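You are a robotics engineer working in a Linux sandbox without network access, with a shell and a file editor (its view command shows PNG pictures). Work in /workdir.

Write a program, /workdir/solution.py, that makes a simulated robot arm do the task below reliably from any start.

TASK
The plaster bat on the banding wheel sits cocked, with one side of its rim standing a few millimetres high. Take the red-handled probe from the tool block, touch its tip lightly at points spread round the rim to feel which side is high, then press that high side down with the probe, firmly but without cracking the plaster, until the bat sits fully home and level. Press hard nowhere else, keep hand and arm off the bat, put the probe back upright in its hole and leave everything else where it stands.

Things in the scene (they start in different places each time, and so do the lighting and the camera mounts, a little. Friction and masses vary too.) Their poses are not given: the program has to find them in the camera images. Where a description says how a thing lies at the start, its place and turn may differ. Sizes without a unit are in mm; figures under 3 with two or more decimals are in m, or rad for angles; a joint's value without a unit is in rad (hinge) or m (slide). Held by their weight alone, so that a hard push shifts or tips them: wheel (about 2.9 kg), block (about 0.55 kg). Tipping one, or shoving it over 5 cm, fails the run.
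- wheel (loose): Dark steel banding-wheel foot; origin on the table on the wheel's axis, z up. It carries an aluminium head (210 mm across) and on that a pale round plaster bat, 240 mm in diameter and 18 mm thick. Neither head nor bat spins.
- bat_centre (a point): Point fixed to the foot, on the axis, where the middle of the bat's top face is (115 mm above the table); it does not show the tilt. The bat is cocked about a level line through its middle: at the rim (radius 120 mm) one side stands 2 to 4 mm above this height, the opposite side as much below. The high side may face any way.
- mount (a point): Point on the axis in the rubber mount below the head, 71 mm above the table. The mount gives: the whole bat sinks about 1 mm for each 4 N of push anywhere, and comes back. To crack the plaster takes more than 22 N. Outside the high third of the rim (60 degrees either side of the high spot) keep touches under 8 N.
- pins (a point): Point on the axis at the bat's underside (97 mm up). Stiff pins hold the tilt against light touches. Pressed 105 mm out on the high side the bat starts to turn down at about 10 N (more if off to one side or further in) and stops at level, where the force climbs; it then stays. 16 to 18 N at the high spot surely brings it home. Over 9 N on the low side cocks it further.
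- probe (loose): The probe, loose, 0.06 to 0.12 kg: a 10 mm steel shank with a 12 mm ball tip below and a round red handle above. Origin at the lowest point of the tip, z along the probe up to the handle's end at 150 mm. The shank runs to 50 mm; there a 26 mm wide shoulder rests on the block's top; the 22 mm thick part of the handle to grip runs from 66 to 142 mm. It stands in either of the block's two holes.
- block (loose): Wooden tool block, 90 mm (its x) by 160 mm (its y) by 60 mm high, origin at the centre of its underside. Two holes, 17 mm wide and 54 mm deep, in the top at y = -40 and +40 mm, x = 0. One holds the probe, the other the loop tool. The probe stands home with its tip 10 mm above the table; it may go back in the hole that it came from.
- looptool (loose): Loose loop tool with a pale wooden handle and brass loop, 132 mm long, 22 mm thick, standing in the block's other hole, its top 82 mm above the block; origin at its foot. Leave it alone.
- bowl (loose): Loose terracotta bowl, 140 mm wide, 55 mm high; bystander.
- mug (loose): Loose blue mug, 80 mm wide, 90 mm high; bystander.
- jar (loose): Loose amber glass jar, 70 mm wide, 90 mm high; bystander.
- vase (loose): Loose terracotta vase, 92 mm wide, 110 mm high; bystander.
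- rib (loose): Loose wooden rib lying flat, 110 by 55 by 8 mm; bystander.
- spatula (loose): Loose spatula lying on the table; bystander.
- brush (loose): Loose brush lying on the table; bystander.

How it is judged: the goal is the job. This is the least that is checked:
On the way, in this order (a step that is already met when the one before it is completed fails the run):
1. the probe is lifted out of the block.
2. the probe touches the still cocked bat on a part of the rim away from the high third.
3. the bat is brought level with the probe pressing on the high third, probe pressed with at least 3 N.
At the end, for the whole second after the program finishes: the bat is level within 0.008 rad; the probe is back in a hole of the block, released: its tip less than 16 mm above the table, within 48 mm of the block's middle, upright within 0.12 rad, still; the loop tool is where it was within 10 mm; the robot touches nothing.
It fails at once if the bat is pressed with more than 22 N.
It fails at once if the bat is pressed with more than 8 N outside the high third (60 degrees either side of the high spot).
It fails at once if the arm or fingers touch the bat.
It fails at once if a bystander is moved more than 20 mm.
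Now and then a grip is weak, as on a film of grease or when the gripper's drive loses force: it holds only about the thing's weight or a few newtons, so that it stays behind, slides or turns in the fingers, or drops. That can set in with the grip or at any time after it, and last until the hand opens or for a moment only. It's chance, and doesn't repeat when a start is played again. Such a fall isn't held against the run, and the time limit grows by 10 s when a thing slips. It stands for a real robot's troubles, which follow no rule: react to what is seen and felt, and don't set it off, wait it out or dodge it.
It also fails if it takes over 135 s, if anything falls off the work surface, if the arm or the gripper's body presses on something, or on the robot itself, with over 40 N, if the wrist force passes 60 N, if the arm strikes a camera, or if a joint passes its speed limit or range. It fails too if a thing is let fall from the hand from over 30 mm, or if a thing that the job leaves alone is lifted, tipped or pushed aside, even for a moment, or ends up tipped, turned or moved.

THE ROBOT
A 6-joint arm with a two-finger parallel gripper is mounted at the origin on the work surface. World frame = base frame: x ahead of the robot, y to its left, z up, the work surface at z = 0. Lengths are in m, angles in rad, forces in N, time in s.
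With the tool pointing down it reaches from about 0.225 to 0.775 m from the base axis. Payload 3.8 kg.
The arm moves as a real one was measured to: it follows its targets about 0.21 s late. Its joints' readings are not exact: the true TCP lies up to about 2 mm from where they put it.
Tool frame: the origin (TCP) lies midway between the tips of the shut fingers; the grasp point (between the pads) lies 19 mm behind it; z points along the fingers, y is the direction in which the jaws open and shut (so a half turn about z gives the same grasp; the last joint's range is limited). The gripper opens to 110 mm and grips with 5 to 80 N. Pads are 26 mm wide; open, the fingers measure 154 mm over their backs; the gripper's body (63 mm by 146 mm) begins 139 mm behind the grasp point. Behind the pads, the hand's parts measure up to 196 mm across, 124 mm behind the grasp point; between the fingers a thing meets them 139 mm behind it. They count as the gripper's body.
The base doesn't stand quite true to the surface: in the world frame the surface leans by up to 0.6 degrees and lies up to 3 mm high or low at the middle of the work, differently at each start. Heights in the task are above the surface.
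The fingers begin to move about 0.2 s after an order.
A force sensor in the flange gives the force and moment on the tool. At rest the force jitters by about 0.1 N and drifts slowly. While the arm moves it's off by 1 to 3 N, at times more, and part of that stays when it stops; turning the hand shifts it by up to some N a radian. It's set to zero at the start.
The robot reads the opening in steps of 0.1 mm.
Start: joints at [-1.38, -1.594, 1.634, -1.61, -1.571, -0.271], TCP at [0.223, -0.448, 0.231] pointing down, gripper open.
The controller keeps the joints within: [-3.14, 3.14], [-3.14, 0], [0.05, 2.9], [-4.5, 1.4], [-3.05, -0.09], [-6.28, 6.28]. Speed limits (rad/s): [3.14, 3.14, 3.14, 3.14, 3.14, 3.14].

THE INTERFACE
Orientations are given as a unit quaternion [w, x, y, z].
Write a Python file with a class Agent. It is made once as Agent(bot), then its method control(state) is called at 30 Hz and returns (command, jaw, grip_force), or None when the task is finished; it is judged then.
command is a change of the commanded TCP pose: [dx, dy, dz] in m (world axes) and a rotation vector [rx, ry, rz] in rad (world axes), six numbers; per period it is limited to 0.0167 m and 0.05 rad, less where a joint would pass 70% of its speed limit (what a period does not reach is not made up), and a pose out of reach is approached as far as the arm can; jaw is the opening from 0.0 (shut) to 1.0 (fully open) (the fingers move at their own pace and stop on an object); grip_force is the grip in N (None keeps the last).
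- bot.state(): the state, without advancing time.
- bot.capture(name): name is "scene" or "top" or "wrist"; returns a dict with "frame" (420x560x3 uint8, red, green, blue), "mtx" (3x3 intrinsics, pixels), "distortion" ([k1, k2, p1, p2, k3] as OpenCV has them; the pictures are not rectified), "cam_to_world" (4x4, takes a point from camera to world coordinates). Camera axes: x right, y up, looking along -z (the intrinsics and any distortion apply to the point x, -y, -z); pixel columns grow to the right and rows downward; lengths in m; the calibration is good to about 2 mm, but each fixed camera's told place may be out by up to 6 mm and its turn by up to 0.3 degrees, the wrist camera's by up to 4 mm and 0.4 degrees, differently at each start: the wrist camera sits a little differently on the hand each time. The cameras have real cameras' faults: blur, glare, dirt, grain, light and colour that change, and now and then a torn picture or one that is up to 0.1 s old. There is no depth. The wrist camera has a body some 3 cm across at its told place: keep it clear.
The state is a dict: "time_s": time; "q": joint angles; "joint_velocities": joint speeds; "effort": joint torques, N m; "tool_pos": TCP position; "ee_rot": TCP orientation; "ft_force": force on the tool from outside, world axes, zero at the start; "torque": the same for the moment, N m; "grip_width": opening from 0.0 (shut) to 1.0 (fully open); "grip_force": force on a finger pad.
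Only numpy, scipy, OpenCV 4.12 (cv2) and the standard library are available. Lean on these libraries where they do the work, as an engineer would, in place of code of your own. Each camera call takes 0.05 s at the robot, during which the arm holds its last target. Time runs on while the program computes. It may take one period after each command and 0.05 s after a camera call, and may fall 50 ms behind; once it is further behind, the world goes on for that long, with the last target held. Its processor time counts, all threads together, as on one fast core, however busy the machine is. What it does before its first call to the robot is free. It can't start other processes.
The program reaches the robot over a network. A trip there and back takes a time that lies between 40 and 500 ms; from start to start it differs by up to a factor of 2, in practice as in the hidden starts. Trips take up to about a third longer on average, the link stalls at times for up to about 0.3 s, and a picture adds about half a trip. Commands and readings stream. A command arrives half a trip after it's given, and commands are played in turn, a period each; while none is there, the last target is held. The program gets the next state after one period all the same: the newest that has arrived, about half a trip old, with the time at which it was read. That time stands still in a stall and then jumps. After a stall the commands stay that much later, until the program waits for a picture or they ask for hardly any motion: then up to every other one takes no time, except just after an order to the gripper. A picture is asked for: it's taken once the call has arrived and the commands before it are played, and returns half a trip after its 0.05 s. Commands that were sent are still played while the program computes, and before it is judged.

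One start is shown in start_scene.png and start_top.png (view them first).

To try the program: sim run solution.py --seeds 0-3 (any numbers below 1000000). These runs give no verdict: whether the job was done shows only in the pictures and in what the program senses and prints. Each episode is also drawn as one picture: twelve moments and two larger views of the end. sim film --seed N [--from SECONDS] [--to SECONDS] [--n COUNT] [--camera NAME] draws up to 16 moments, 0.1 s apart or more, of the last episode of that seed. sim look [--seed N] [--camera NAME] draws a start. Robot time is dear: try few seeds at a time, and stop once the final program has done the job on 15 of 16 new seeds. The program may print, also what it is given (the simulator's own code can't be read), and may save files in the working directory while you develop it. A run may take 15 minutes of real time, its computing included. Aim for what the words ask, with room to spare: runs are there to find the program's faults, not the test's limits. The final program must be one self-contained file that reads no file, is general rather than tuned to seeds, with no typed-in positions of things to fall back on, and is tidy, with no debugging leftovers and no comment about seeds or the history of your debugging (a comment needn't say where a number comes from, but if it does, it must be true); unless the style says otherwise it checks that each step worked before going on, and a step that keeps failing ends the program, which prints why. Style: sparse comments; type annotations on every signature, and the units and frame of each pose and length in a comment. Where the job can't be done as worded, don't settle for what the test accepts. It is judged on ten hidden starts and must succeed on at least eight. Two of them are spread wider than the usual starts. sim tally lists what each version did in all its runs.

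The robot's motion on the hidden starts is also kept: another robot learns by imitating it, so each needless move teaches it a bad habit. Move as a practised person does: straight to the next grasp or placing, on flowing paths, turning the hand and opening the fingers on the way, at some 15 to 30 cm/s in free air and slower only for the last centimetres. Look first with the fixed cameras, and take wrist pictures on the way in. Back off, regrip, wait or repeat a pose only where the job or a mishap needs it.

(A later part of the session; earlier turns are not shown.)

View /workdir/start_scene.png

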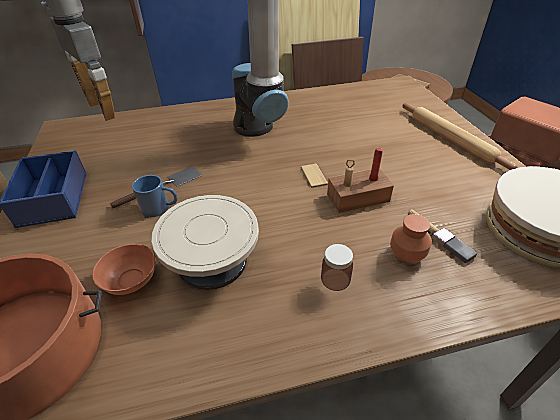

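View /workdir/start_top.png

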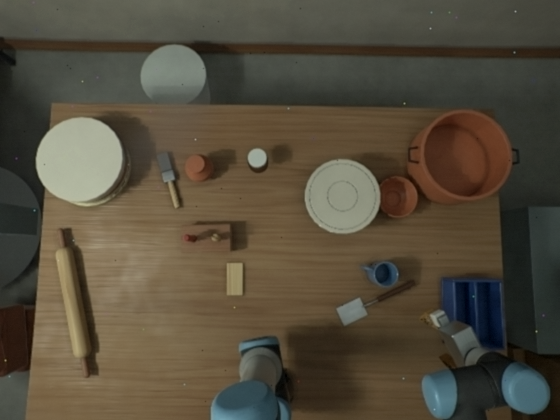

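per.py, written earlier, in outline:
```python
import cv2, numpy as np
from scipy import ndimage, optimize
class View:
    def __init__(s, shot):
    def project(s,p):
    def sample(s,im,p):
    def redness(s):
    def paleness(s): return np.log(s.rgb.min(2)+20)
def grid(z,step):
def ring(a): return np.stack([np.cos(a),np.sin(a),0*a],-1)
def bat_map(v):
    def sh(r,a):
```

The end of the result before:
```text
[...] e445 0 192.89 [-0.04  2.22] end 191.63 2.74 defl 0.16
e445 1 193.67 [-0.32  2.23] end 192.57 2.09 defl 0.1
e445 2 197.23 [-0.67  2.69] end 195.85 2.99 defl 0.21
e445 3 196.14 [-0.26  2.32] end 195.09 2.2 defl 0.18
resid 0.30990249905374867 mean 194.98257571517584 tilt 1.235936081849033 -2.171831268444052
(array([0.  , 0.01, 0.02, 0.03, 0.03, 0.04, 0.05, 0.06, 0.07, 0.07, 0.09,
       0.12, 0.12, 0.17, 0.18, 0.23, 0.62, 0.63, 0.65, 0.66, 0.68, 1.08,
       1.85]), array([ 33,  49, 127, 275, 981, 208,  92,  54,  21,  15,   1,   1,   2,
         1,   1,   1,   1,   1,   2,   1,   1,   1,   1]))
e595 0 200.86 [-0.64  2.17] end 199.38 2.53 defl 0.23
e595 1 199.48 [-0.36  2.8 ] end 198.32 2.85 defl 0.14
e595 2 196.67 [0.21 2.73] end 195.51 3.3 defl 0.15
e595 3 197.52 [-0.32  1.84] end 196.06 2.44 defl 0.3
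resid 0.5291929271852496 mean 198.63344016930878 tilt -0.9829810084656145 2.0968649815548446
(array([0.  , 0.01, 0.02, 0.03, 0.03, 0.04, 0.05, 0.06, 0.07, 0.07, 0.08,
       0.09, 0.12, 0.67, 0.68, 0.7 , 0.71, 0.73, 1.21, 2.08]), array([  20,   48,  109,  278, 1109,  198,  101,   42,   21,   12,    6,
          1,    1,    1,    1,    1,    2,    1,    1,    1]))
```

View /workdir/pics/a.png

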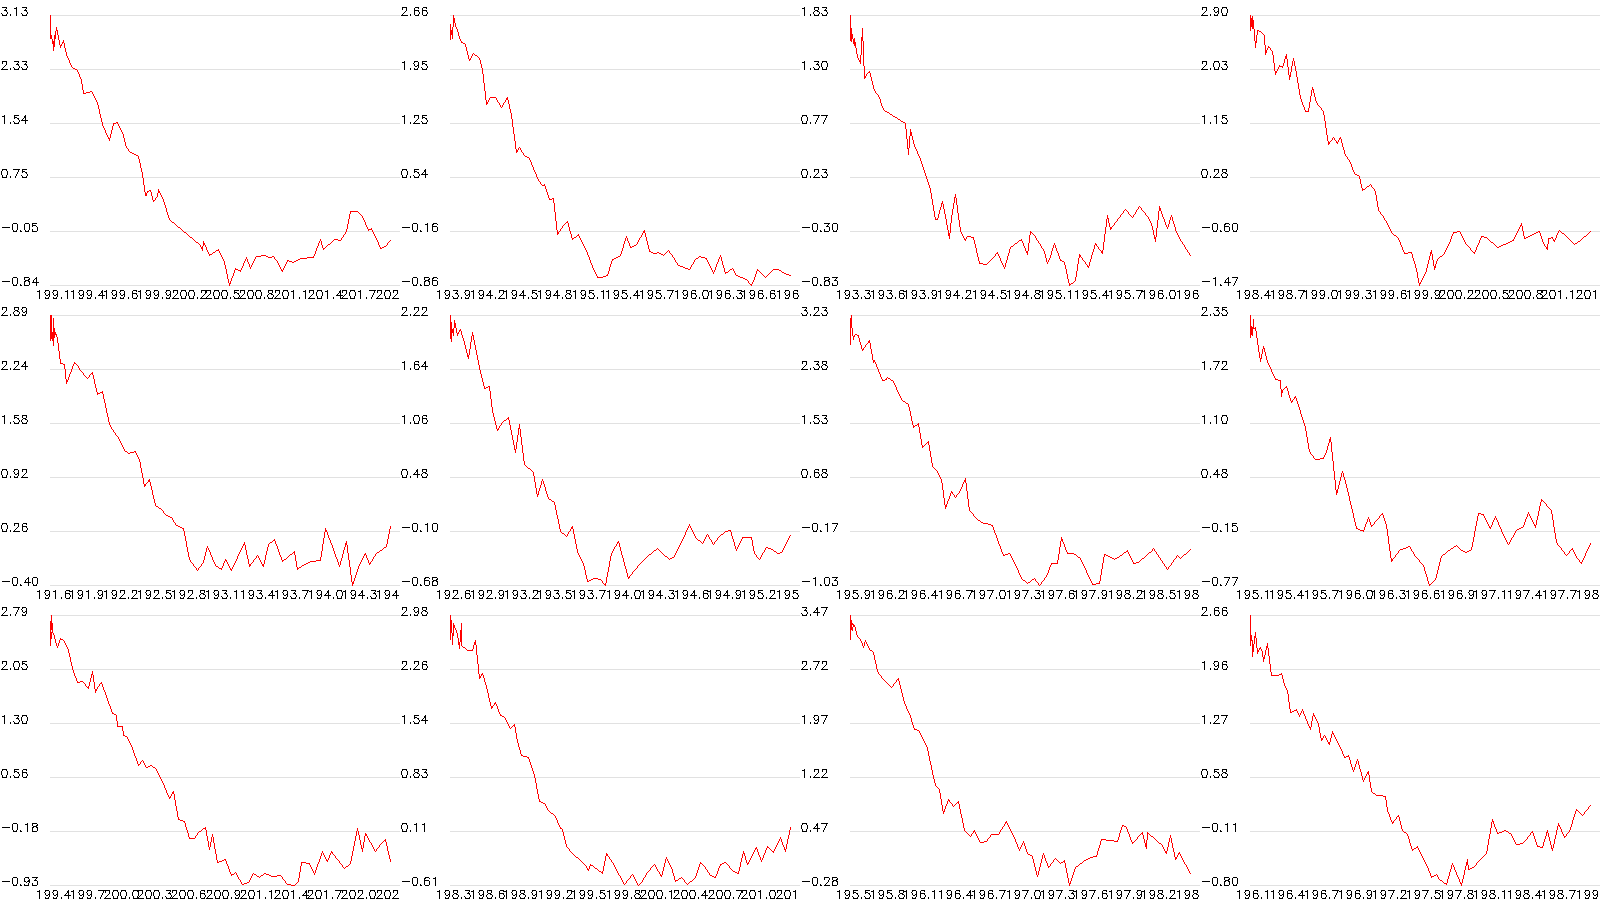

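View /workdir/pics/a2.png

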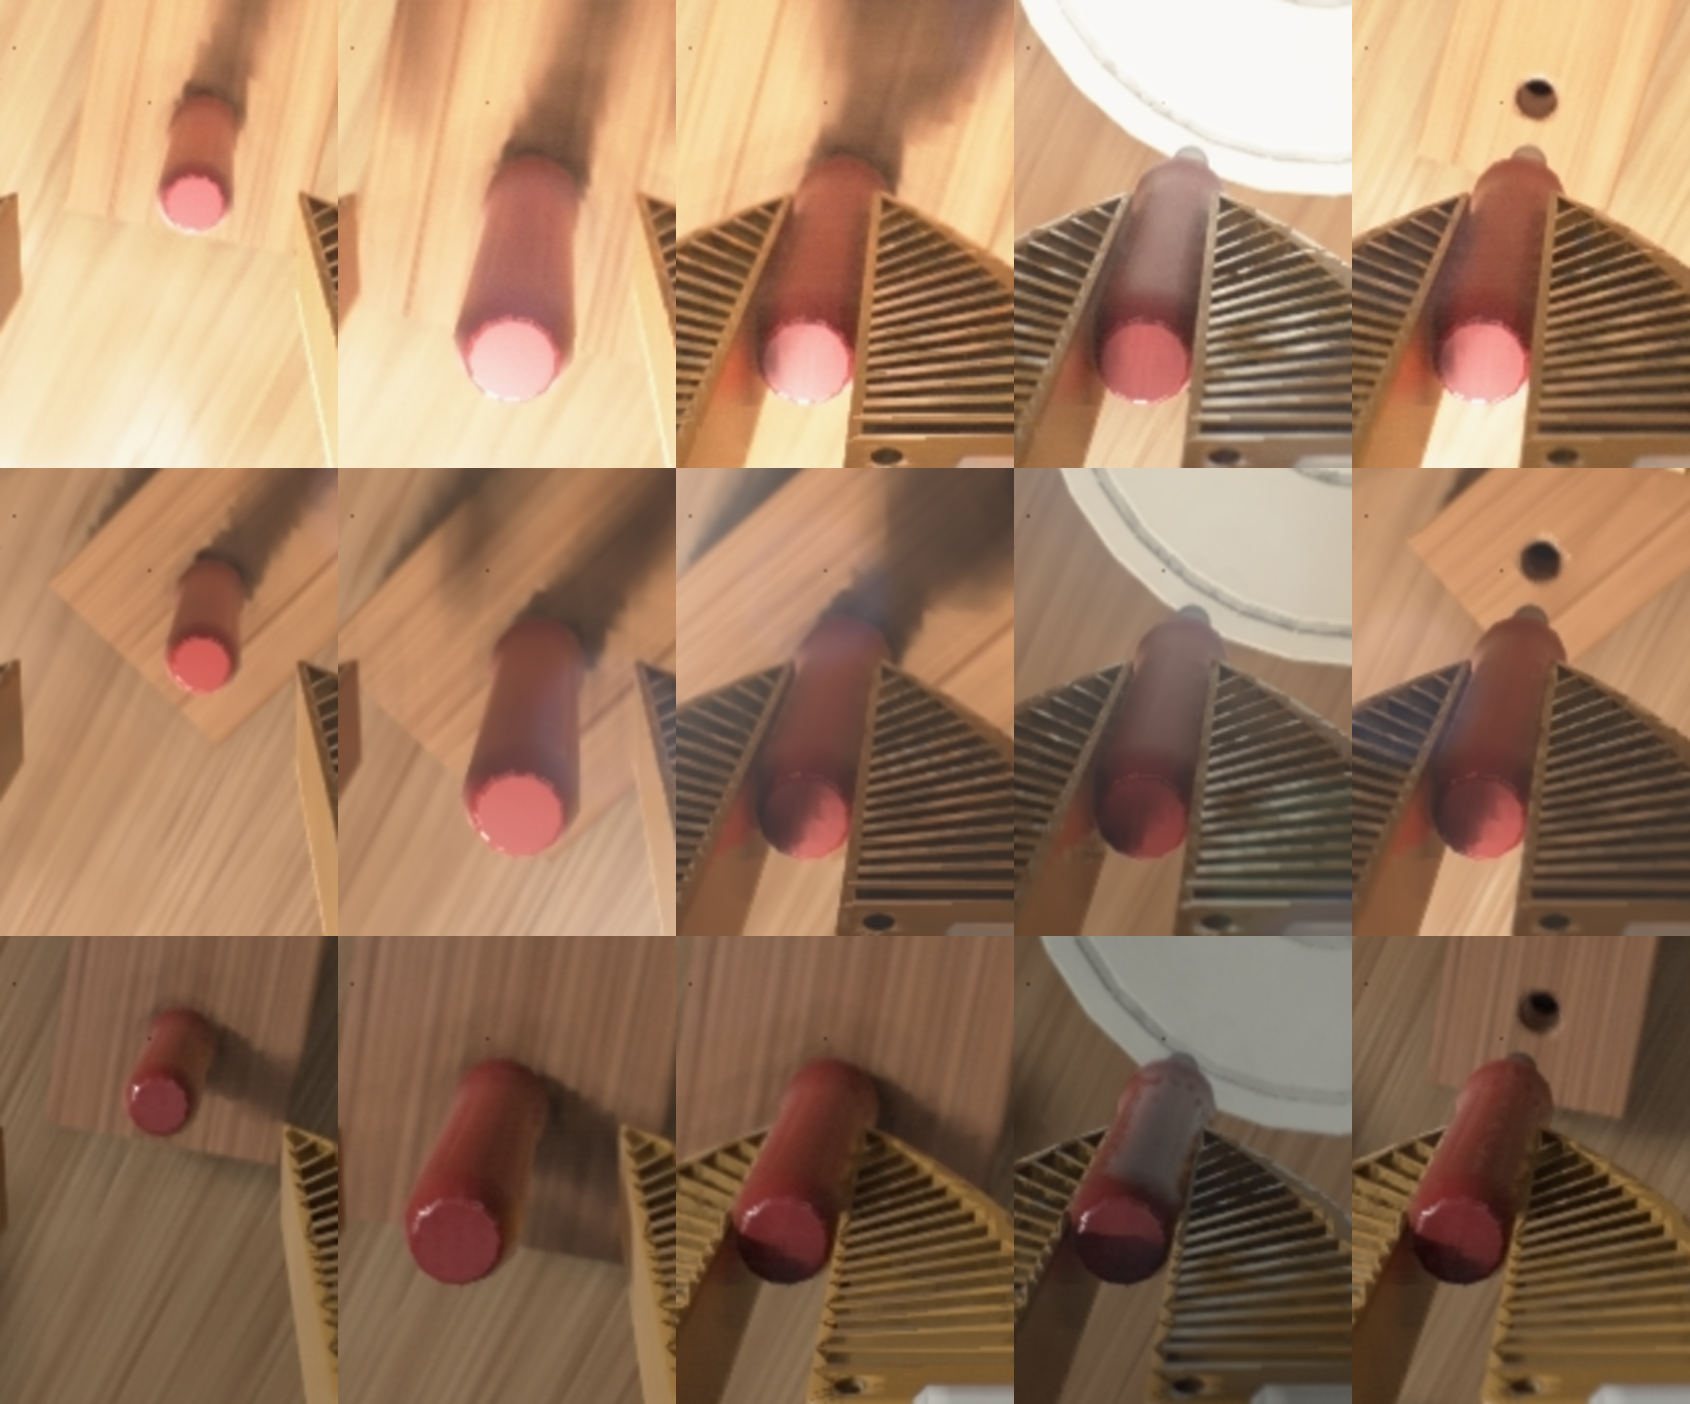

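```bash
cd /workdir; cat > c.py <<'E'
import pickle,cv2,numpy as np
from per import View
ims=[]
for f in ('e635','e445','e595'):
    log,shots=pickle.load(open(f'data/{f}.pkl','rb'))
    r=[]
    for k in (3,5,7,10):
        v=View(shots[k][2]); red=v.redness()
        lab=cv2.GaussianBlur(np.log(v.rgb+25),(0,0),0.8)
        g=np.sqrt((cv2.Sobel(lab,-1,1,0)**2+cv2.Sobel(lab,-1,0,1)**2).sum(2))/8
        r+=[np.clip(red*500+60,0,255)[150:330,200:300],np.clip(g*1200,0,255)[150:330,200:300]]
    ims.append(cv2.resize(np.hstack(r),None,fx=2.2,fy=2.2,interpolation=cv2.INTER_CUBIC))
cv2.imwrite('pics/a2.png',np.clip(np.vstack(ims),0,255).astype(np.uint8))
# UR5e FK
d=[0.1625,0,0,0.1333,0.0997,0.0996];a=[0,-0.425,-0.3922,0,0,0];al=[np.pi/2,0,0,np.pi/2,-np.pi/2,0]
def fk(q):
    T=np.eye(4)
    for i in range(6):
        c,s,ca,sa=np.cos(q[i]),np.sin(q[i]),np.cos(al[i]),np.sin(al[i])
        T=T@np.array([[c,-s*ca,s*sa,a[i]*c],[s,c*ca,-c*sa,a[i]*s],[0,sa,ca,d[i]],[0,0,0,1]])
    return T
np.set_printoptions(precision=4,suppress=True)
for l in log[::400]: print(l[2]['q'],fk(l[2]['q'])[:3,3],l[2]['tool_pos'])
E
python3 c.py
```

View /workdir/pics/a2.png

```text
[-1.3803 -1.5943  1.6338 -1.6103 -1.5708 -0.2713] [-0.2221  0.4477  0.4723] [ 0.2228 -0.4476  0.2311]
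[-0.2355 -1.3623  1.3306 -1.5388 -1.5708  0.8735] [-0.5948  0.0057  0.4911] [ 0.595  -0.005   0.2499]
[-0.4909 -1.5849  1.6859 -1.6716 -1.5708  0.6181] [-0.4896  0.1106  0.4483] [ 0.49   -0.11    0.2071]
[-0.5602 -1.2669  1.332  -1.6356 -1.5708  0.5488] [-0.5945  0.2155  0.4429] [ 0.595  -0.215   0.2017]
[-0.3461 -1.0708  1.0658 -1.566  -1.5708  0.7629] [-0.6996  0.1106  0.4379] [ 0.7    -0.11    0.1967]
```

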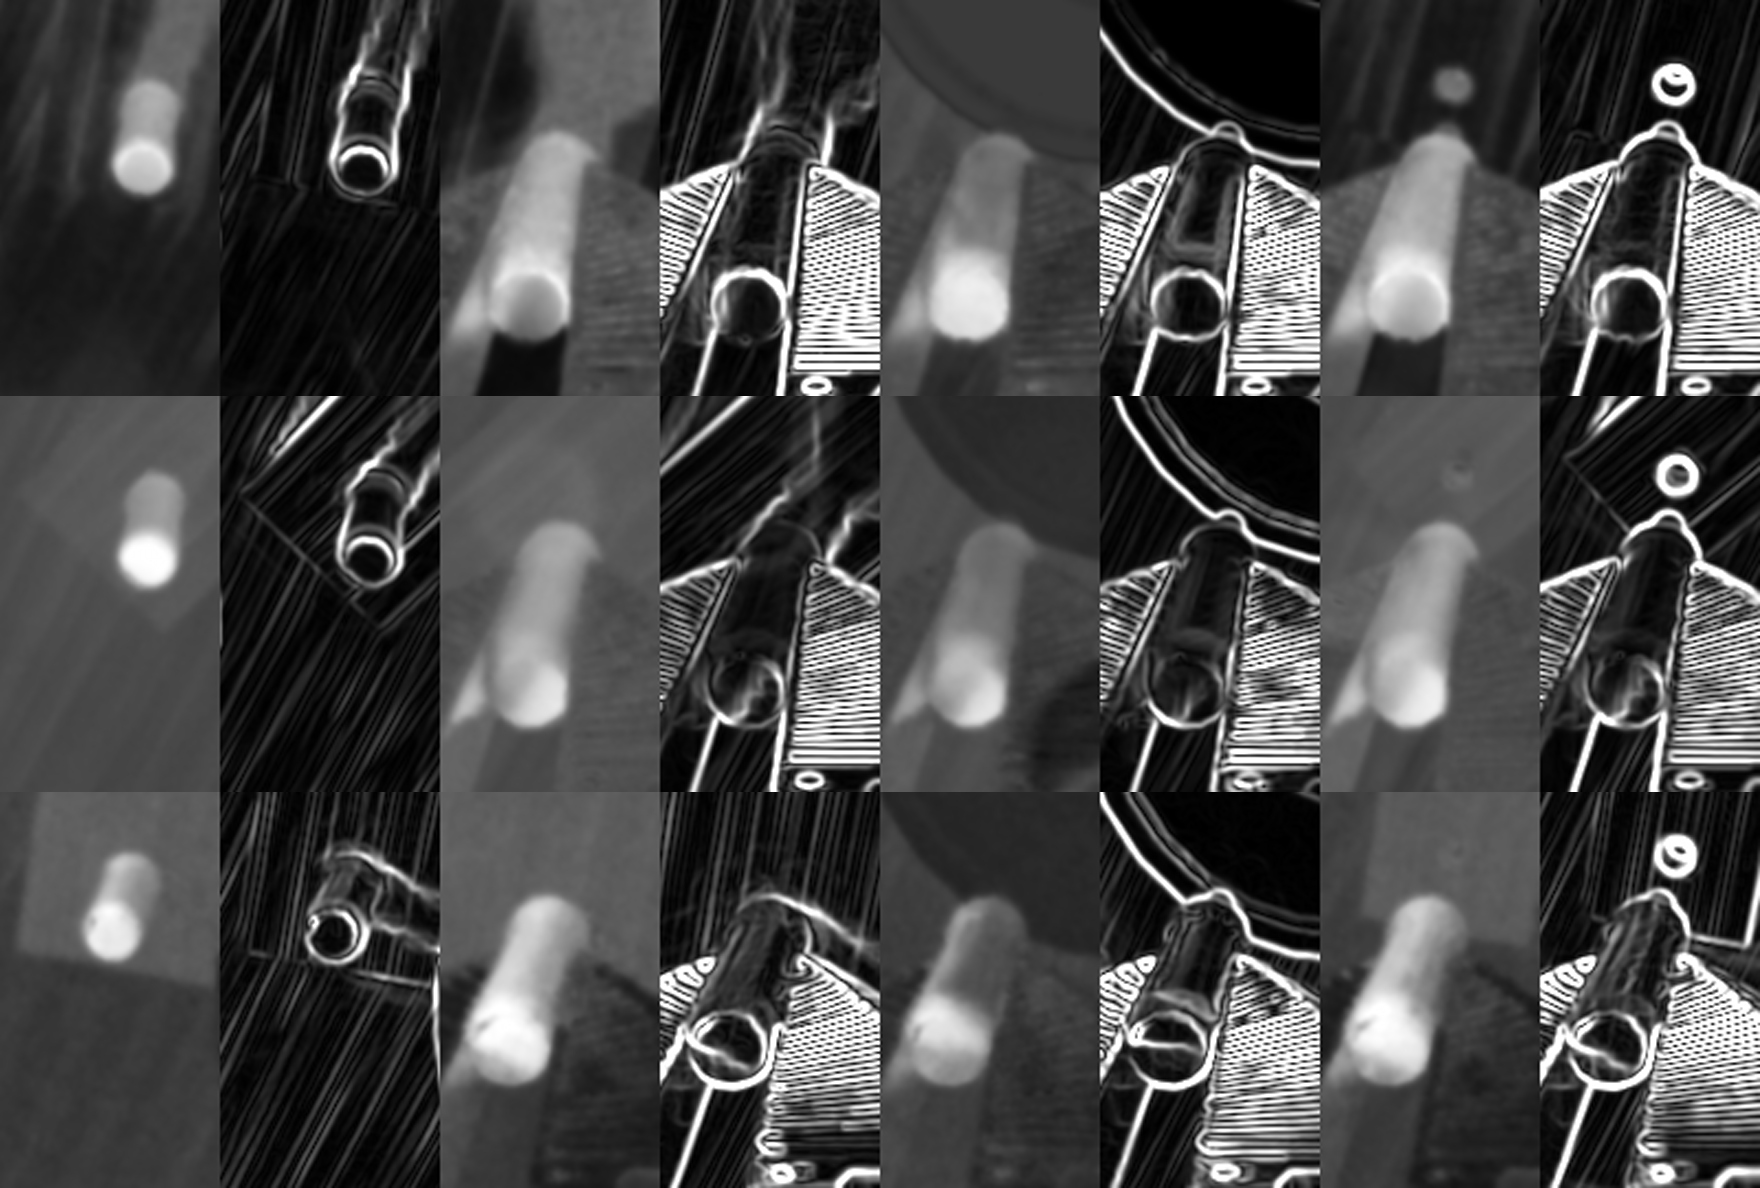

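```bash
cd /workdir; cat > vision_part.py <<'E'
"""Feel which side of a cocked plaster bat is high, press it level, put the probe back.

Lengths are in m, angles in rad, forces in N and times in s. Positions, directions
and turns are in the world frame unless a comment says tool frame. Heights are
above the table, whose own lean and level are left to the margins and to touch.
"""
from __future__ import annotations

from collections.abc import Callable, Generator, Sequence
from typing import Any, NamedTuple

import cv2
import numpy as np
from scipy import ndimage, optimize
from scipy.spatial.transform import Rotation, Slerp

Array = np.ndarray
Steps = Generator[None, None, Any]  # yields once per control period

PERIOD = 1 / 30
UP = np.array([0.0, 0.0, 1.0])

# Heights above the table and radii, m.
BAT_HEIGHT = 0.115
BAT_RADIUS = 0.120
TOUCH_RADIUS = 0.106
BLOCK_HEIGHT = 0.060
HOLE_RADIUS = 0.0085
HOLE_SPACING = 0.080
HOME_HEIGHT = 0.010  # probe tip when standing in its hole
CARRY_HEIGHT = 0.172  # probe tip in transit, clear of the loop tool
HOVER_HEIGHT = 0.190  # TCP, clear of the standing probe

# Along the probe from its tip, m.
SHOULDER = 0.050
GRIP_AT = 0.099
PROBE_LENGTH = 0.150

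GRASP_POINT = np.array([0.0, 0.0, -0.019])  # tool frame, m


def unit(vectors: Array) -> Array:
    return vectors / np.linalg.norm(vectors, axis=-1, keepdims=True)


def heading(angle: float | Array) -> Array:
    """Level unit vectors at the given angles from world x."""
    return np.stack([np.cos(angle), np.sin(angle), np.zeros_like(angle)], axis=-1)


def at_height(point: Array, height: float) -> Array:
    return np.array([point[0], point[1], height])


def maximise(score: Callable[[Array], Array], guess: Sequence[float],
             span: Sequence[float]) -> tuple[Array, float]:
    """Best parameters within guess +- span, and their score; score takes one set per row."""
    centre, half = np.asarray(guess, float), np.asarray(span, float)
    free = np.flatnonzero(half)

    def expand(scaled: Array) -> Array:
        params = np.tile(centre, (len(scaled), 1))
        params[:, free] += scaled * half[free]
        return params

    result = optimize.differential_evolution(
        lambda scaled: -score(expand(scaled.T)), [(-1, 1)] * len(free), x0=np.zeros(len(free)),
        popsize=25, maxiter=40, tol=1e-3, vectorized=True, updating="deferred", polish=False, rng=0)
    return expand(result.x[None])[0], -result.fun


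class View:
    """One picture with its calibration. Points are in the world frame, m."""

    def __init__(self, shot: dict[str, Any]) -> None:
        rgb = cv2.medianBlur(shot["frame"], 3).astype(np.float32)
        red, green, blue = cv2.split(cv2.GaussianBlur(rgb, (0, 0), 1.0))
        # Crimson stands out from wood and terracotta in having as much blue as green.
        self.redness = np.minimum(red + blue - 2 * green, 1.5 * (red - green)) / (red + 60)
        self.paleness = np.log(np.minimum(np.minimum(red, green), blue) + 20)
        self.brightness = np.log((red + green + blue) / 3 + 20)
        self.warmth = (red - blue) / (red + 60)
        self.mtx = np.asarray(shot["mtx"], float)
        self.distortion = np.asarray(shot["distortion"], float)
        cam_to_world = np.asarray(shot["cam_to_world"], float)
        self.axes = cam_to_world[:3, :3] * [1, -1, -1]  # OpenCV camera axes in the world
        self.eye = cam_to_world[:3, 3]

    def project(self, points: Array) -> Array:
        """Pixels of world points; cv2.projectPoints is too slow for whole grids."""
        local = (points - self.eye) @ self.axes
        xy = local[..., :2] / np.maximum(local[..., 2:], 1e-3)
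        k1, k2, _, _, k3 = self.distortion
        r2 = (xy ** 2).sum(axis=-1, keepdims=True)
        return xy * (1 + r2 * (k1 + r2 * (k2 + r2 * k3))) * np.diag(self.mtx)[:2] + self.mtx[:2, 2]

    def sample(self, image: Array, points: Array) -> Array:
        return pick(image, self.project(points))

    def thin_red(self, width_px: int) -> Array:
        """Redness of things narrower than width_px, above that of their surroundings."""
        red = np.maximum(self.redness, -0.05)
        ground = cv2.morphologyEx(red, cv2.MORPH_OPEN, np.ones((width_px, width_px), np.uint8))
        return np.maximum(red - cv2.blur(ground, (5, 5)) - 0.03, 0)


def pick(image: Array, pixels: Array) -> Array:
    """Interpolated image values at pixels of shape (rows, columns, 2)."""
    return cv2.remap(image, pixels.astype(np.float32), None, cv2.INTER_LINEAR,
                     borderMode=cv2.BORDER_REPLICATE)


def table_grid(height: float, step: float) -> Array:
    """World points covering the arm's reach at one height."""
    x, y = np.meshgrid(np.arange(0.1, 0.9, step), np.arange(-0.7, 0.7, step), indexing="ij")
    return np.stack([x, y, np.full_like(x, height)], axis=-1)


def joint_peak(maps: Sequence[Array], grid: Array) -> tuple[Array, float]:
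    """Grid point where two cameras' score maps agree best, allowing for their miscalibration."""
    first, second = (ndimage.maximum_filter(np.maximum(m, 0), 3) for m in maps)
    joint = ndimage.gaussian_filter(np.sqrt(first * second), 0.7)
    index = np.unravel_index(joint.argmax(), joint.shape)
    return grid[index], float(joint[index])


def spot_bat(views: Sequence[View]) -> tuple[Array, float]:
    """Centre of the pale disc of the bat's size, and a score up to 0.3."""
    step, margin = 0.005, 28
    grid = table_grid(BAT_HEIGHT, step)
    rows, columns = grid.shape[:2]
    rays = heading(np.arange(16) * np.pi / 8)[:, :2] / step
    maps = []
    for view in views:
        plan = np.pad(view.sample(view.paleness, grid), margin, mode="edge")
        inside, outside = (
            np.array([plan[i:i + rows, j:j + columns]
                      for i, j in np.rint(rays * radius).astype(int) + margin])
            for radius in (BAT_RADIUS - 0.012, BAT_RADIUS + 0.012))
        maps.append(np.clip(inside - outside, -0.3, 0.3).mean(axis=0))
    return joint_peak(maps, grid)


def spot_standing_probe(views: Sequence[View]) -> tuple[Array, float]:
    """Tip of the thin upright red thing, and its score."""
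    grid = table_grid(HOME_HEIGHT, 0.004)
    maps = []
    for view in views:
        red = view.thin_red(13)
        levels = [view.sample(red, grid + along * UP) for along in (0.07, 0.09, 0.115, 0.14)]
        maps.append(np.prod(np.array(levels) + 0.01, axis=0) ** 0.25)
    return joint_peak(maps, grid)


def fit_disc(view: View, image: Array, centre: Array, radius: float,
             span: float) -> tuple[Array, float]:
    """Centre of a level disc that is higher in image than its surroundings, and a score up to 1."""
    rays = heading(np.linspace(0, 2 * np.pi, 48, endpoint=False))

    def score(params: Array) -> Array:
        middle, size = params[:, None, :3], params[:, 3, None, None]
        steps = [view.sample(image, middle + (size - gap) * rays)
                 - view.sample(image, middle + (size + gap) * rays) for gap in (0.0015, 0.004)]
        return np.tanh(np.array(steps) / 0.4).mean(axis=(0, 2))

    params, quality = maximise(score, [*centre, radius], [span, span, 0, 0.04 * radius])
    return params[:3], quality


def handle_outline() -> Array:
    """Closed outline of the handle: along the probe, to the side, and towards the end as seen, m."""
    arc = np.linspace(0, np.pi, 15)
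    cos, sin = np.cos(arc), np.sin(arc)
    radius = 0.011 - 0.0027 * sin
    top = np.column_stack([PROBE_LENGTH - 0.008 * (1 - sin), radius * cos, radius * sin])
    side = np.column_stack([np.linspace(0.132, 0.068, 8), np.full(8, -0.011), np.zeros(8)])
    shoulder = np.column_stack([np.full(15, SHOULDER), -0.013 * cos, -0.013 * sin])
    return np.vstack([top, side, shoulder, side[::-1] * [1, -1, 1]])


OUTLINE = handle_outline()


def handle_score(view: View, tips: Array, axes: Array) -> Array:
    """Red contrast across the handle's outline, one per pose; axes point from tip to handle."""
    sight = tips + GRIP_AT * axes - view.eye
    side = unit(np.cross(axes, sight))
    front = np.cross(side, axes) * -np.sign((axes * sight).sum(axis=-1, keepdims=True))
    pixels = view.project(tips[:, None] + OUTLINE @ np.stack([axes, side, front], axis=1))
    tangent = np.roll(pixels, -1, axis=1) - np.roll(pixels, 1, axis=1)
    normal = unit(tangent[..., ::-1] * [1, -1] + 1e-9)
    outward = ((pixels - pixels.mean(axis=1, keepdims=True)) * normal).sum(axis=(1, 2))
    normal *= np.sign(outward)[:, None, None]
    scale = view.mtx[0, 0] / np.linalg.norm(sight, axis=-1)[:, None, None]
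    steps = [pick(view.redness, pixels - gap * normal) - pick(view.redness, pixels + gap * normal)
             for gap in (1.5, 0.002 * scale, 0.005 * scale)]
    return np.tanh(np.array(steps) / 0.12).mean(axis=(0, 2))


def fit_standing_probe(view: View, tip: Array, span: float) -> tuple[Array, float]:
    return maximise(lambda tips: handle_score(view, tips, np.tile(UP, (len(tips), 1))),
                    tip, [span, span, 0])


class Hold(NamedTuple):
    """How the probe sits between the pads, in the tool frame."""

    across: float  # m from the grasp point to the probe's axis, in the pads' plane
    side: float  # m along tool y; takes up the wrist camera's mounting error
    along: float  # m from the probe's tip to the grasp point
    pitch: float  # rad about tool y, from tool z to the tip's direction


def held_pose(holds: Array) -> tuple[Array, Array]:
    """Tip (m) and axis of the probe in the tool frame, for Hold values in the last dimension."""
    across, side, along, pitch = np.moveaxis(holds, -1, 0)[..., None]
    x, y, z = np.eye(3)
    axis = -np.sin(pitch) * x - np.cos(pitch) * z
    normal = np.cos(pitch) * x - np.sin(pitch) * z
    return GRASP_POINT + across * normal + side * y - along * axis, axis


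def fit_hold(view: View, pos: Array, rot: Rotation, guess: Hold, span: Hold) -> tuple[Hold, float]:
    """The hold seen in a wrist picture taken with the TCP at pos, rot."""
    def score(holds: Array) -> Array:
        tips, axes = held_pose(holds)
        return handle_score(view, pos + rot.apply(tips), rot.apply(axes))

    params, quality = maximise(score, guess, span)
    return Hold(*params), quality
E
cat > t1.py <<'E'
import pickle,time
from vision_part import *
np.set_printoptions(precision=1,suppress=True)
ims=[]
def draw(v,shot,tip,ax):
    im=cv2.resize(shot['frame'][:,:,::-1],None,fx=3,fy=3,interpolation=cv2.INTER_CUBIC)
    sight=tip+GRIP_AT*ax-v.eye; side=unit(np.cross(ax,sight)); front=np.cross(side,ax)*-np.sign(ax@sight)
    px=v.project(tip+OUTLINE@np.stack([ax,side,front]))
    for p in px: cv2.circle(im,tuple(np.rint(p*3+1).astype(int)),1,(0,255,0),-1)
    return im[450:990,600:930]
for f in ('e635','e445','e595'):
    log,shots=pickle.load(open(f'data/{f}.pkl','rb')); row=[]
    V=[View(s[2]) for s in shots[:2]]; t=time.time()
    bat,q=spot_bat(V); p,q2=spot_standing_probe(V); print(f,bat*1e3,q,p*1e3,q2,time.time()-t)
    for k in (2,3,4,5,11):
        v=View(shots[k][2]); t=time.time(); tip,q=fit_standing_probe(v,p,0.03); print(' stand',k,tip*1e3,round(q,2),round(time.time()-t,3))
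        if k in (3,): row.append(draw(v,shots[k][2],tip,UP))
    for k in (5,6,7,10):
        v=View(shots[k][2]); st=shots[k][3]; pos=st['tool_pos']; rot=Rotation.from_quat(st['ee_rot'],scalar_first=True); t=time.time()
        if k==5: h,q=fit_hold(v,pos,rot,Hold(0,0,0.104,0),Hold(0.015,0.006,0,0.05)); ref=h
        else: h,q=fit_hold(v,pos,rot,ref._replace(along=0.12),Hold(0,0,0.04,0.5))
        tp,ax=held_pose(np.array(h))
        print(' hold',k,np.array(h)*1e3,round(q,2),round(time.time()-t,3),'tipw',(pos+rot.apply(tp))*1e3,'mount',rot.inv().apply(v.eye-pos)*1e3); row.append(draw(v,shots[k][2],pos+rot.apply(tp),rot.apply(ax)))
        if k==7: c,q=fit_disc(v,v.paleness,bat,BAT_RADIUS,0.02); print(' bat',c*1e3,q)
        if k in(6,10): c,q=fit_disc(v,-v.brightness,at_height(tip,0.06),HOLE_RADIUS,0.012); print(' hole',c*1e3,q)
    ims.append(np.hstack(row))
cv2.imwrite('pics/a2.png',np.vstack(ims))
E
python3 t1.py
```

View /workdir/pics/a2.png

```text
e635 [ 635. -170.  115.] 0.2997587025165558 [476. 272.  10.] 0.1327449232339859 0.18952679634094238
 stand 2 [469.1 267.9  10. ] 0.83 0.052
 stand 3 [468.9 267.7  10. ] 0.83 0.049
 stand 4 [468.3 268.7  10. ] 0.83 0.056
 stand 5 [476.8 273.   10. ] 0.66 0.047
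 stand 11 [475.6 271.1  10. ] 0.82 0.049
 hold 5 [  2.1   2.1 104.  -12.3] 0.66 0.078 tipw [477.4 271.6   9.9] mount [ -70.6  -18.1 -221.6]
 hold 6 [  2.1   2.1 103.7  -2.7] 0.73 0.049 tipw [477.  272.5 175.2] mount [ -70.6  -18.1 -221.6]
 hole [478.2 273.3  60. ] 0.899477481842041
 hold 7 [  2.1   2.1 103.3  -3.5] 0.61 0.051 tipw [636.  -62.5 165.6] mount [ -70.6  -18.1 -221.6]
 bat [ 635.4 -168.9  115. ] 0.6357685923576355
 hold 10 [  2.1   2.1 103.7  -5. ] 0.73 0.052 tipw [477.1 272.3 175.2] mount [ -70.7  -18.  -221.6]
 hole [478.2 273.3  60. ] 0.8999895453453064
e445 [ 445. -130.  115.] 0.299983948469162 [524. 332.  10.] 0.2462378293275833 0.11552286148071289
 stand 2 [515.7 329.6  10. ] 0.75 0.037
 stand 3 [515.6 329.7  10. ] 0.74 0.035
 stand 4 [516.  330.1  10. ] 0.73 0.047
 stand 5 [525.1 334.8  10. ] 0.55 0.039
 stand 11 [523.8 333.   10. ] 0.74 0.035
 hold 5 [  0.1   1.3 104.   -2.3] 0.55 0.059 tipw [525.2 334.4   9.9] mount [ -70.6  -18.1 -221.6]
 hold 6 [  0.1   1.3 103.5   4.8] 0.59 0.044 tipw [524.9 335.1 175.4] mount [ -70.6  -18.1 -221.6]
 hole [525.6 334.   60. ] 0.913358747959137
 hold 7 [  0.1   1.3 105.2  -8.6] 0.54 0.034 tipw [446.5 -25.1 163.8] mount [ -70.6  -18.  -221.6]
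 bat [ 431.5 -132.5  115. ] 0.6181402802467346
 hold 10 [  0.1   1.3 103.8   2.6] 0.59 0.04 tipw [525.  334.9 175.2] mount [ -70.7  -18.1 -221.6]
 hole [525.6 334.   60. ] 0.9124484062194824
e595 [ 595. -110.  115.] 0.29375502467155457 [460. 440.  10.] 0.23535048961639404 0.08759403228759766
 stand 2 [465.2 435.8  10. ] 0.77 0.04
 stand 3 [465.3 435.9  10. ] 0.75 0.041
 stand 4 [464.8 436.1  10. ] 0.78 0.039
 stand 5 [467.1 436.7  10. ] 0.73 0.039
 stand 11 [466.6 436.7  10. ] 0.75 0.039
 hold 5 [ -7.7   4.2 104.   16.2] 0.74 0.053 tipw [466.4 438.5   9.9] mount [ -70.6  -18.1 -221.6]
 hold 6 [ -7.7   4.2 104.8  15.2] 0.73 0.035 tipw [466.4 438.4 174. ] mount [ -70.6  -18.1 -221.6]
 hole [466.  435.5  60. ] 0.8966028094291687
 hold 7 [ -7.7   4.2 104.3   9.9] 0.64 0.041 tipw [601.7  -9.  164.5] mount [ -70.6  -18.  -221.6]
 bat [ 587.1 -110.5  115. ] 0.6388906836509705
 hold 10 [ -7.7   4.2 104.7  12.5] 0.73 0.03 tipw [466.5 438.2 174.1] mount [ -70.7  -18.1 -221.6]
 hole [466.1 435.5  60. ] 0.8942992091178894
```

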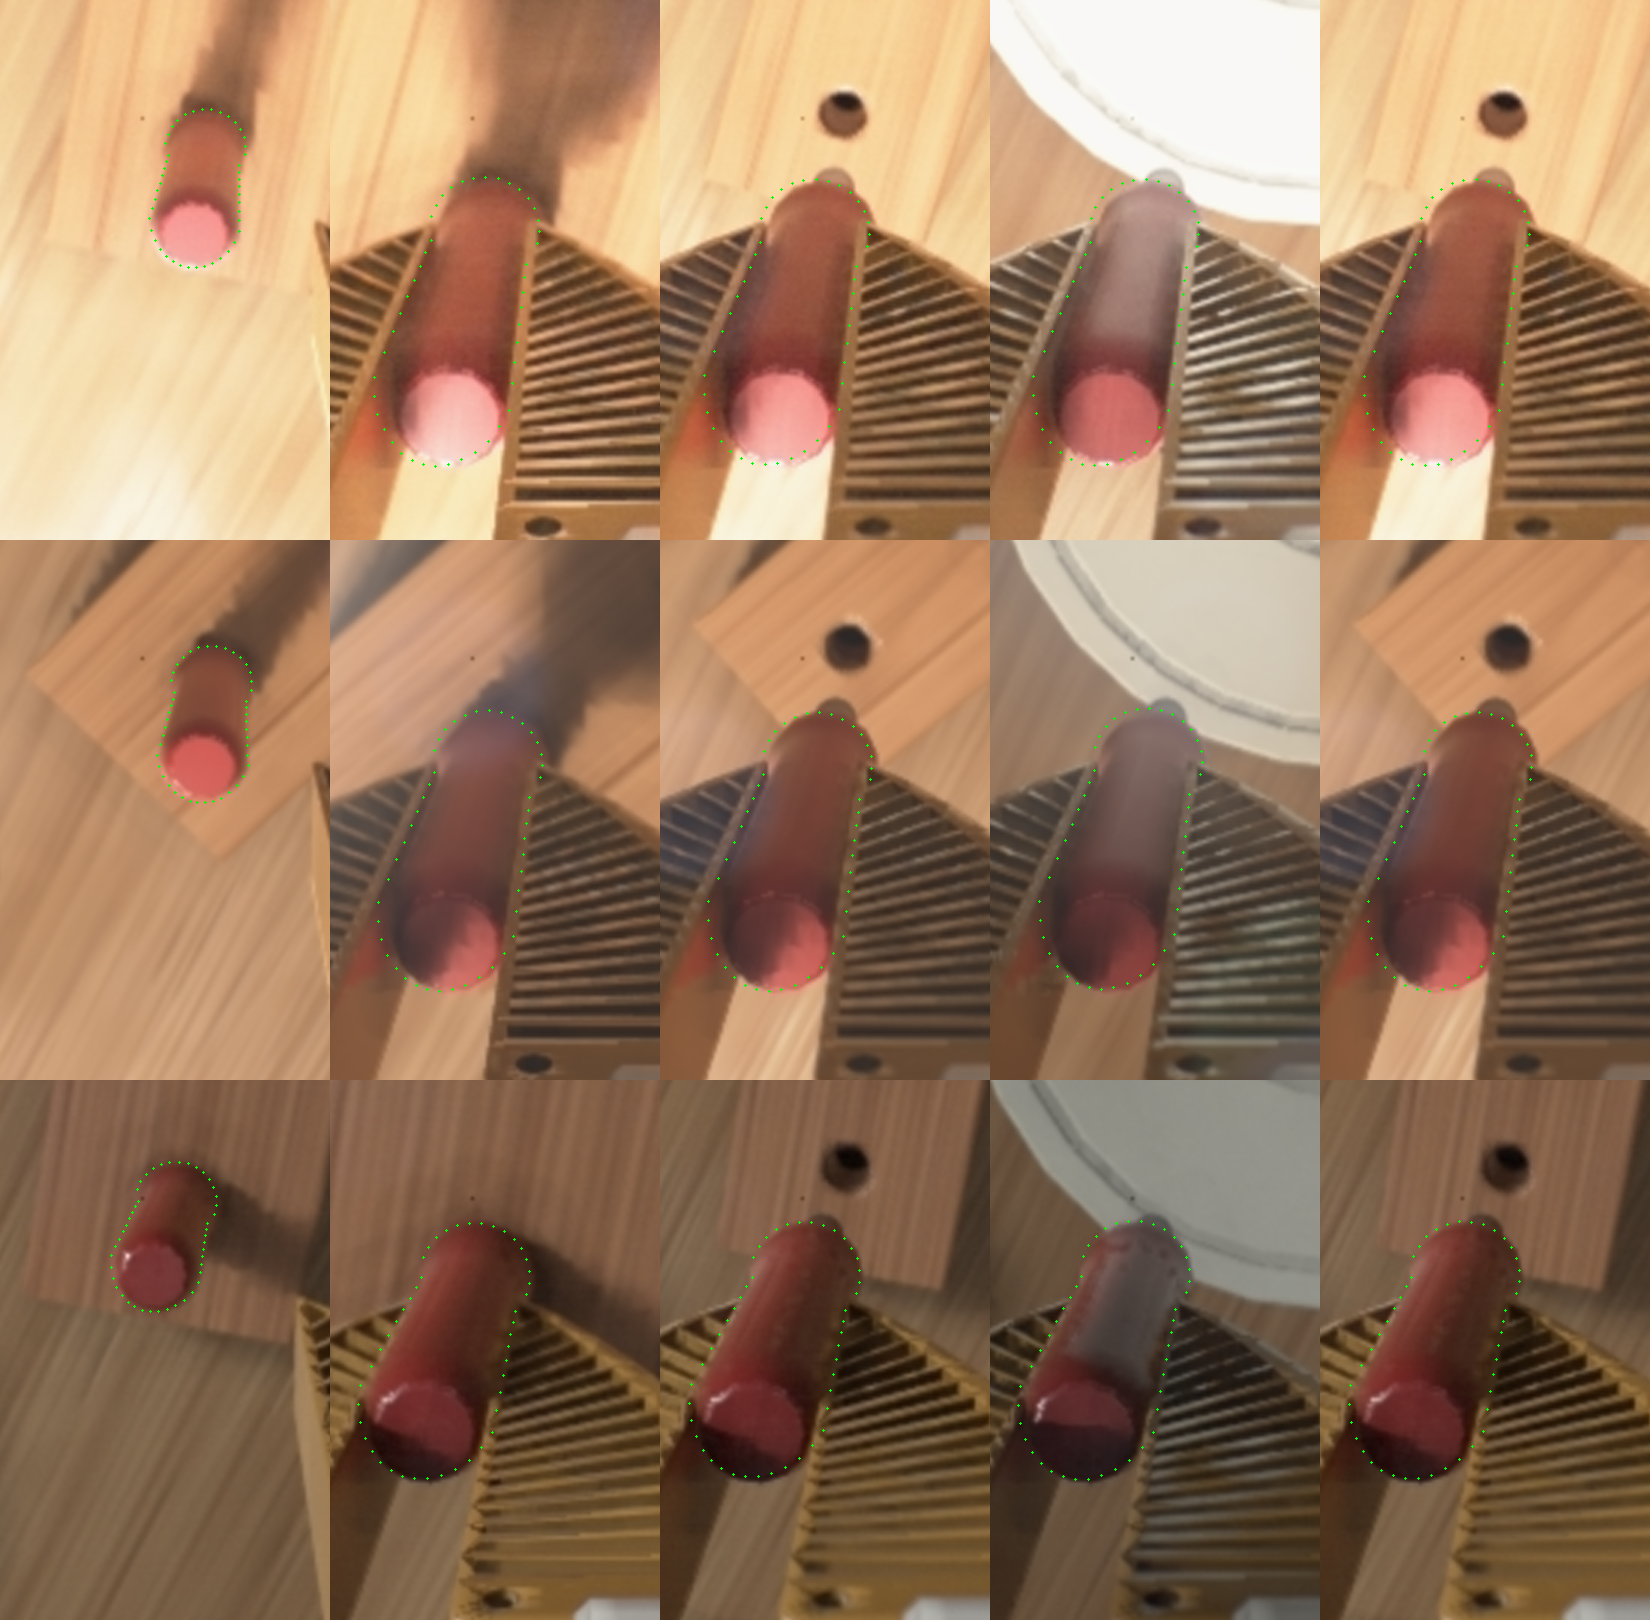

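```bash
cd /workdir; python3 - <<'E'
s=open('vision_part.py').read()
s=s.replace('''OUTLINE = handle_outline()
''','''OUTLINE = handle_outline()
OUTLINE_ENDS = np.abs(OUTLINE[:, 2]) > 0.0065  # the parts that the fingers do not hide
''')
s=s.replace("def handle_score(view: View, tips: Array, axes: Array) -> Array:","def handle_score(view: View, tips: Array, axes: Array, ends_only: bool = False) -> Array:")
s=s.replace("""    return np.tanh(np.array(steps) / 0.12).mean(axis=(0, 2))
""","""    contrast = np.tanh(np.array(steps) / 0.12).mean(axis=0)
    return (contrast[:, OUTLINE_ENDS] if ends_only else contrast).mean(axis=1)
""")
s=s.replace("""    def score(holds: Array) -> Array:
        tips, axes = held_pose(holds)
        return handle_score(view, pos + rot.apply(tips), rot.apply(axes))

    params, quality = maximise(score, guess, span)
""","""    def score(holds: Array, ends_only: bool) -> Array:
        tips, axes = held_pose(holds)
        return handle_score(view, pos + rot.apply(tips), rot.apply(axes), ends_only)

    rough, _ = maximise(lambda holds: score(holds, False), guess, span)
    params, quality = maximise(lambda holds: score(holds, True), rough,
                               np.minimum(span, [0.003, 0.003, 0.004, 0.05]))
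""")
open('vision_part.py','w').write(s)
E
python3 t1.py | grep -v "stand [234]"
```

```text
e635 [ 635. -170.  115.] 0.2997587025165558 [476. 272.  10.] 0.1327449232339859 0.11796045303344727
 stand 5 [476.8 273.   10. ] 0.66 0.036
 stand 11 [475.6 271.1  10. ] 0.82 0.041
 hold 5 [  2.4   0.  104.   -4.2] 0.77 0.104 tipw [475.1 271.7   9.9] mount [ -70.6  -18.1 -221.6]
 hold 6 [  2.4   0.  103.8   1.9] 0.91 0.056 tipw [474.8 272.3 175.1] mount [ -70.6  -18.1 -221.6]
 hole [478.2 273.3  60. ] 0.899477481842041
 hold 7 [  2.4   0.  103.6   2.9] 0.77 0.056 tipw [633.8 -62.6 165.3] mount [ -70.6  -18.1 -221.6]
 bat [ 635.4 -168.9  115. ] 0.6357685923576355
 hold 10 [  2.4   0.  103.9   2.1] 0.91 0.061 tipw [474.8 272.3 175.1] mount [ -70.7  -18.  -221.6]
 hole [478.2 273.3  60. ] 0.8999895453453064
e445 [ 445. -130.  115.] 0.299983948469162 [524. 332.  10.] 0.2462378293275833 0.09430217742919922
 stand 5 [525.1 334.8  10. ] 0.55 0.039
 stand 11 [523.8 333.   10. ] 0.74 0.039
 hold 5 [  0.4  -0.7 104.   -1. ] 0.76 0.098 tipw [523.2 333.9   9.9] mount [ -70.6  -18.1 -221.6]
 hold 6 [  0.4  -0.7 103.8   3.6] 0.83 0.055 tipw [523.  334.3 175.1] mount [ -70.6  -18.1 -221.6]
 hole [525.6 334.   60. ] 0.913358747959137
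 hold 7 [  0.4  -0.7 104.2  -0.6] 0.73 0.057 tipw [444.2 -25.  164.8] mount [ -70.6  -18.  -221.6]
 bat [ 431.5 -132.5  115. ] 0.6181402802467346
 hold 10 [  0.4  -0.7 104.    1.7] 0.83 0.059 tipw [523.1 334.2 174.9] mount [ -70.7  -18.1 -221.6]
 hole [525.6 334.   60. ] 0.9124484062194824
e595 [ 595. -110.  115.] 0.29375502467155457 [460. 440.  10.] 0.23535048961639404 0.10679745674133301
 stand 5 [467.1 436.7  10. ] 0.73 0.055
 stand 11 [466.6 436.7  10. ] 0.75 0.051
 hold 5 [ -7.6   3.2 104.    9.3] 0.8 0.133 tipw [465.8 437.5   9.9] mount [ -70.6  -18.1 -221.6]
 hold 6 [ -7.6   3.2 103.8  10.9] 0.79 0.057 tipw [465.7 437.6 175. ] mount [ -70.6  -18.1 -221.6]
 hole [466.  435.5  60. ] 0.8966028094291687
 hold 7 [ -7.6   3.2 103.5   8.9] 0.72 0.058 tipw [600.8  -9.6 165.3] mount [ -70.6  -18.  -221.6]
 bat [ 587.1 -110.5  115. ] 0.6388906836509705
 hold 10 [ -7.6   3.2 103.9  10.5] 0.78 0.052 tipw [465.7 437.5 174.9] mount [ -70.7  -18.1 -221.6]
 hole [466.1 435.5  60. ] 0.8942992091178894
```

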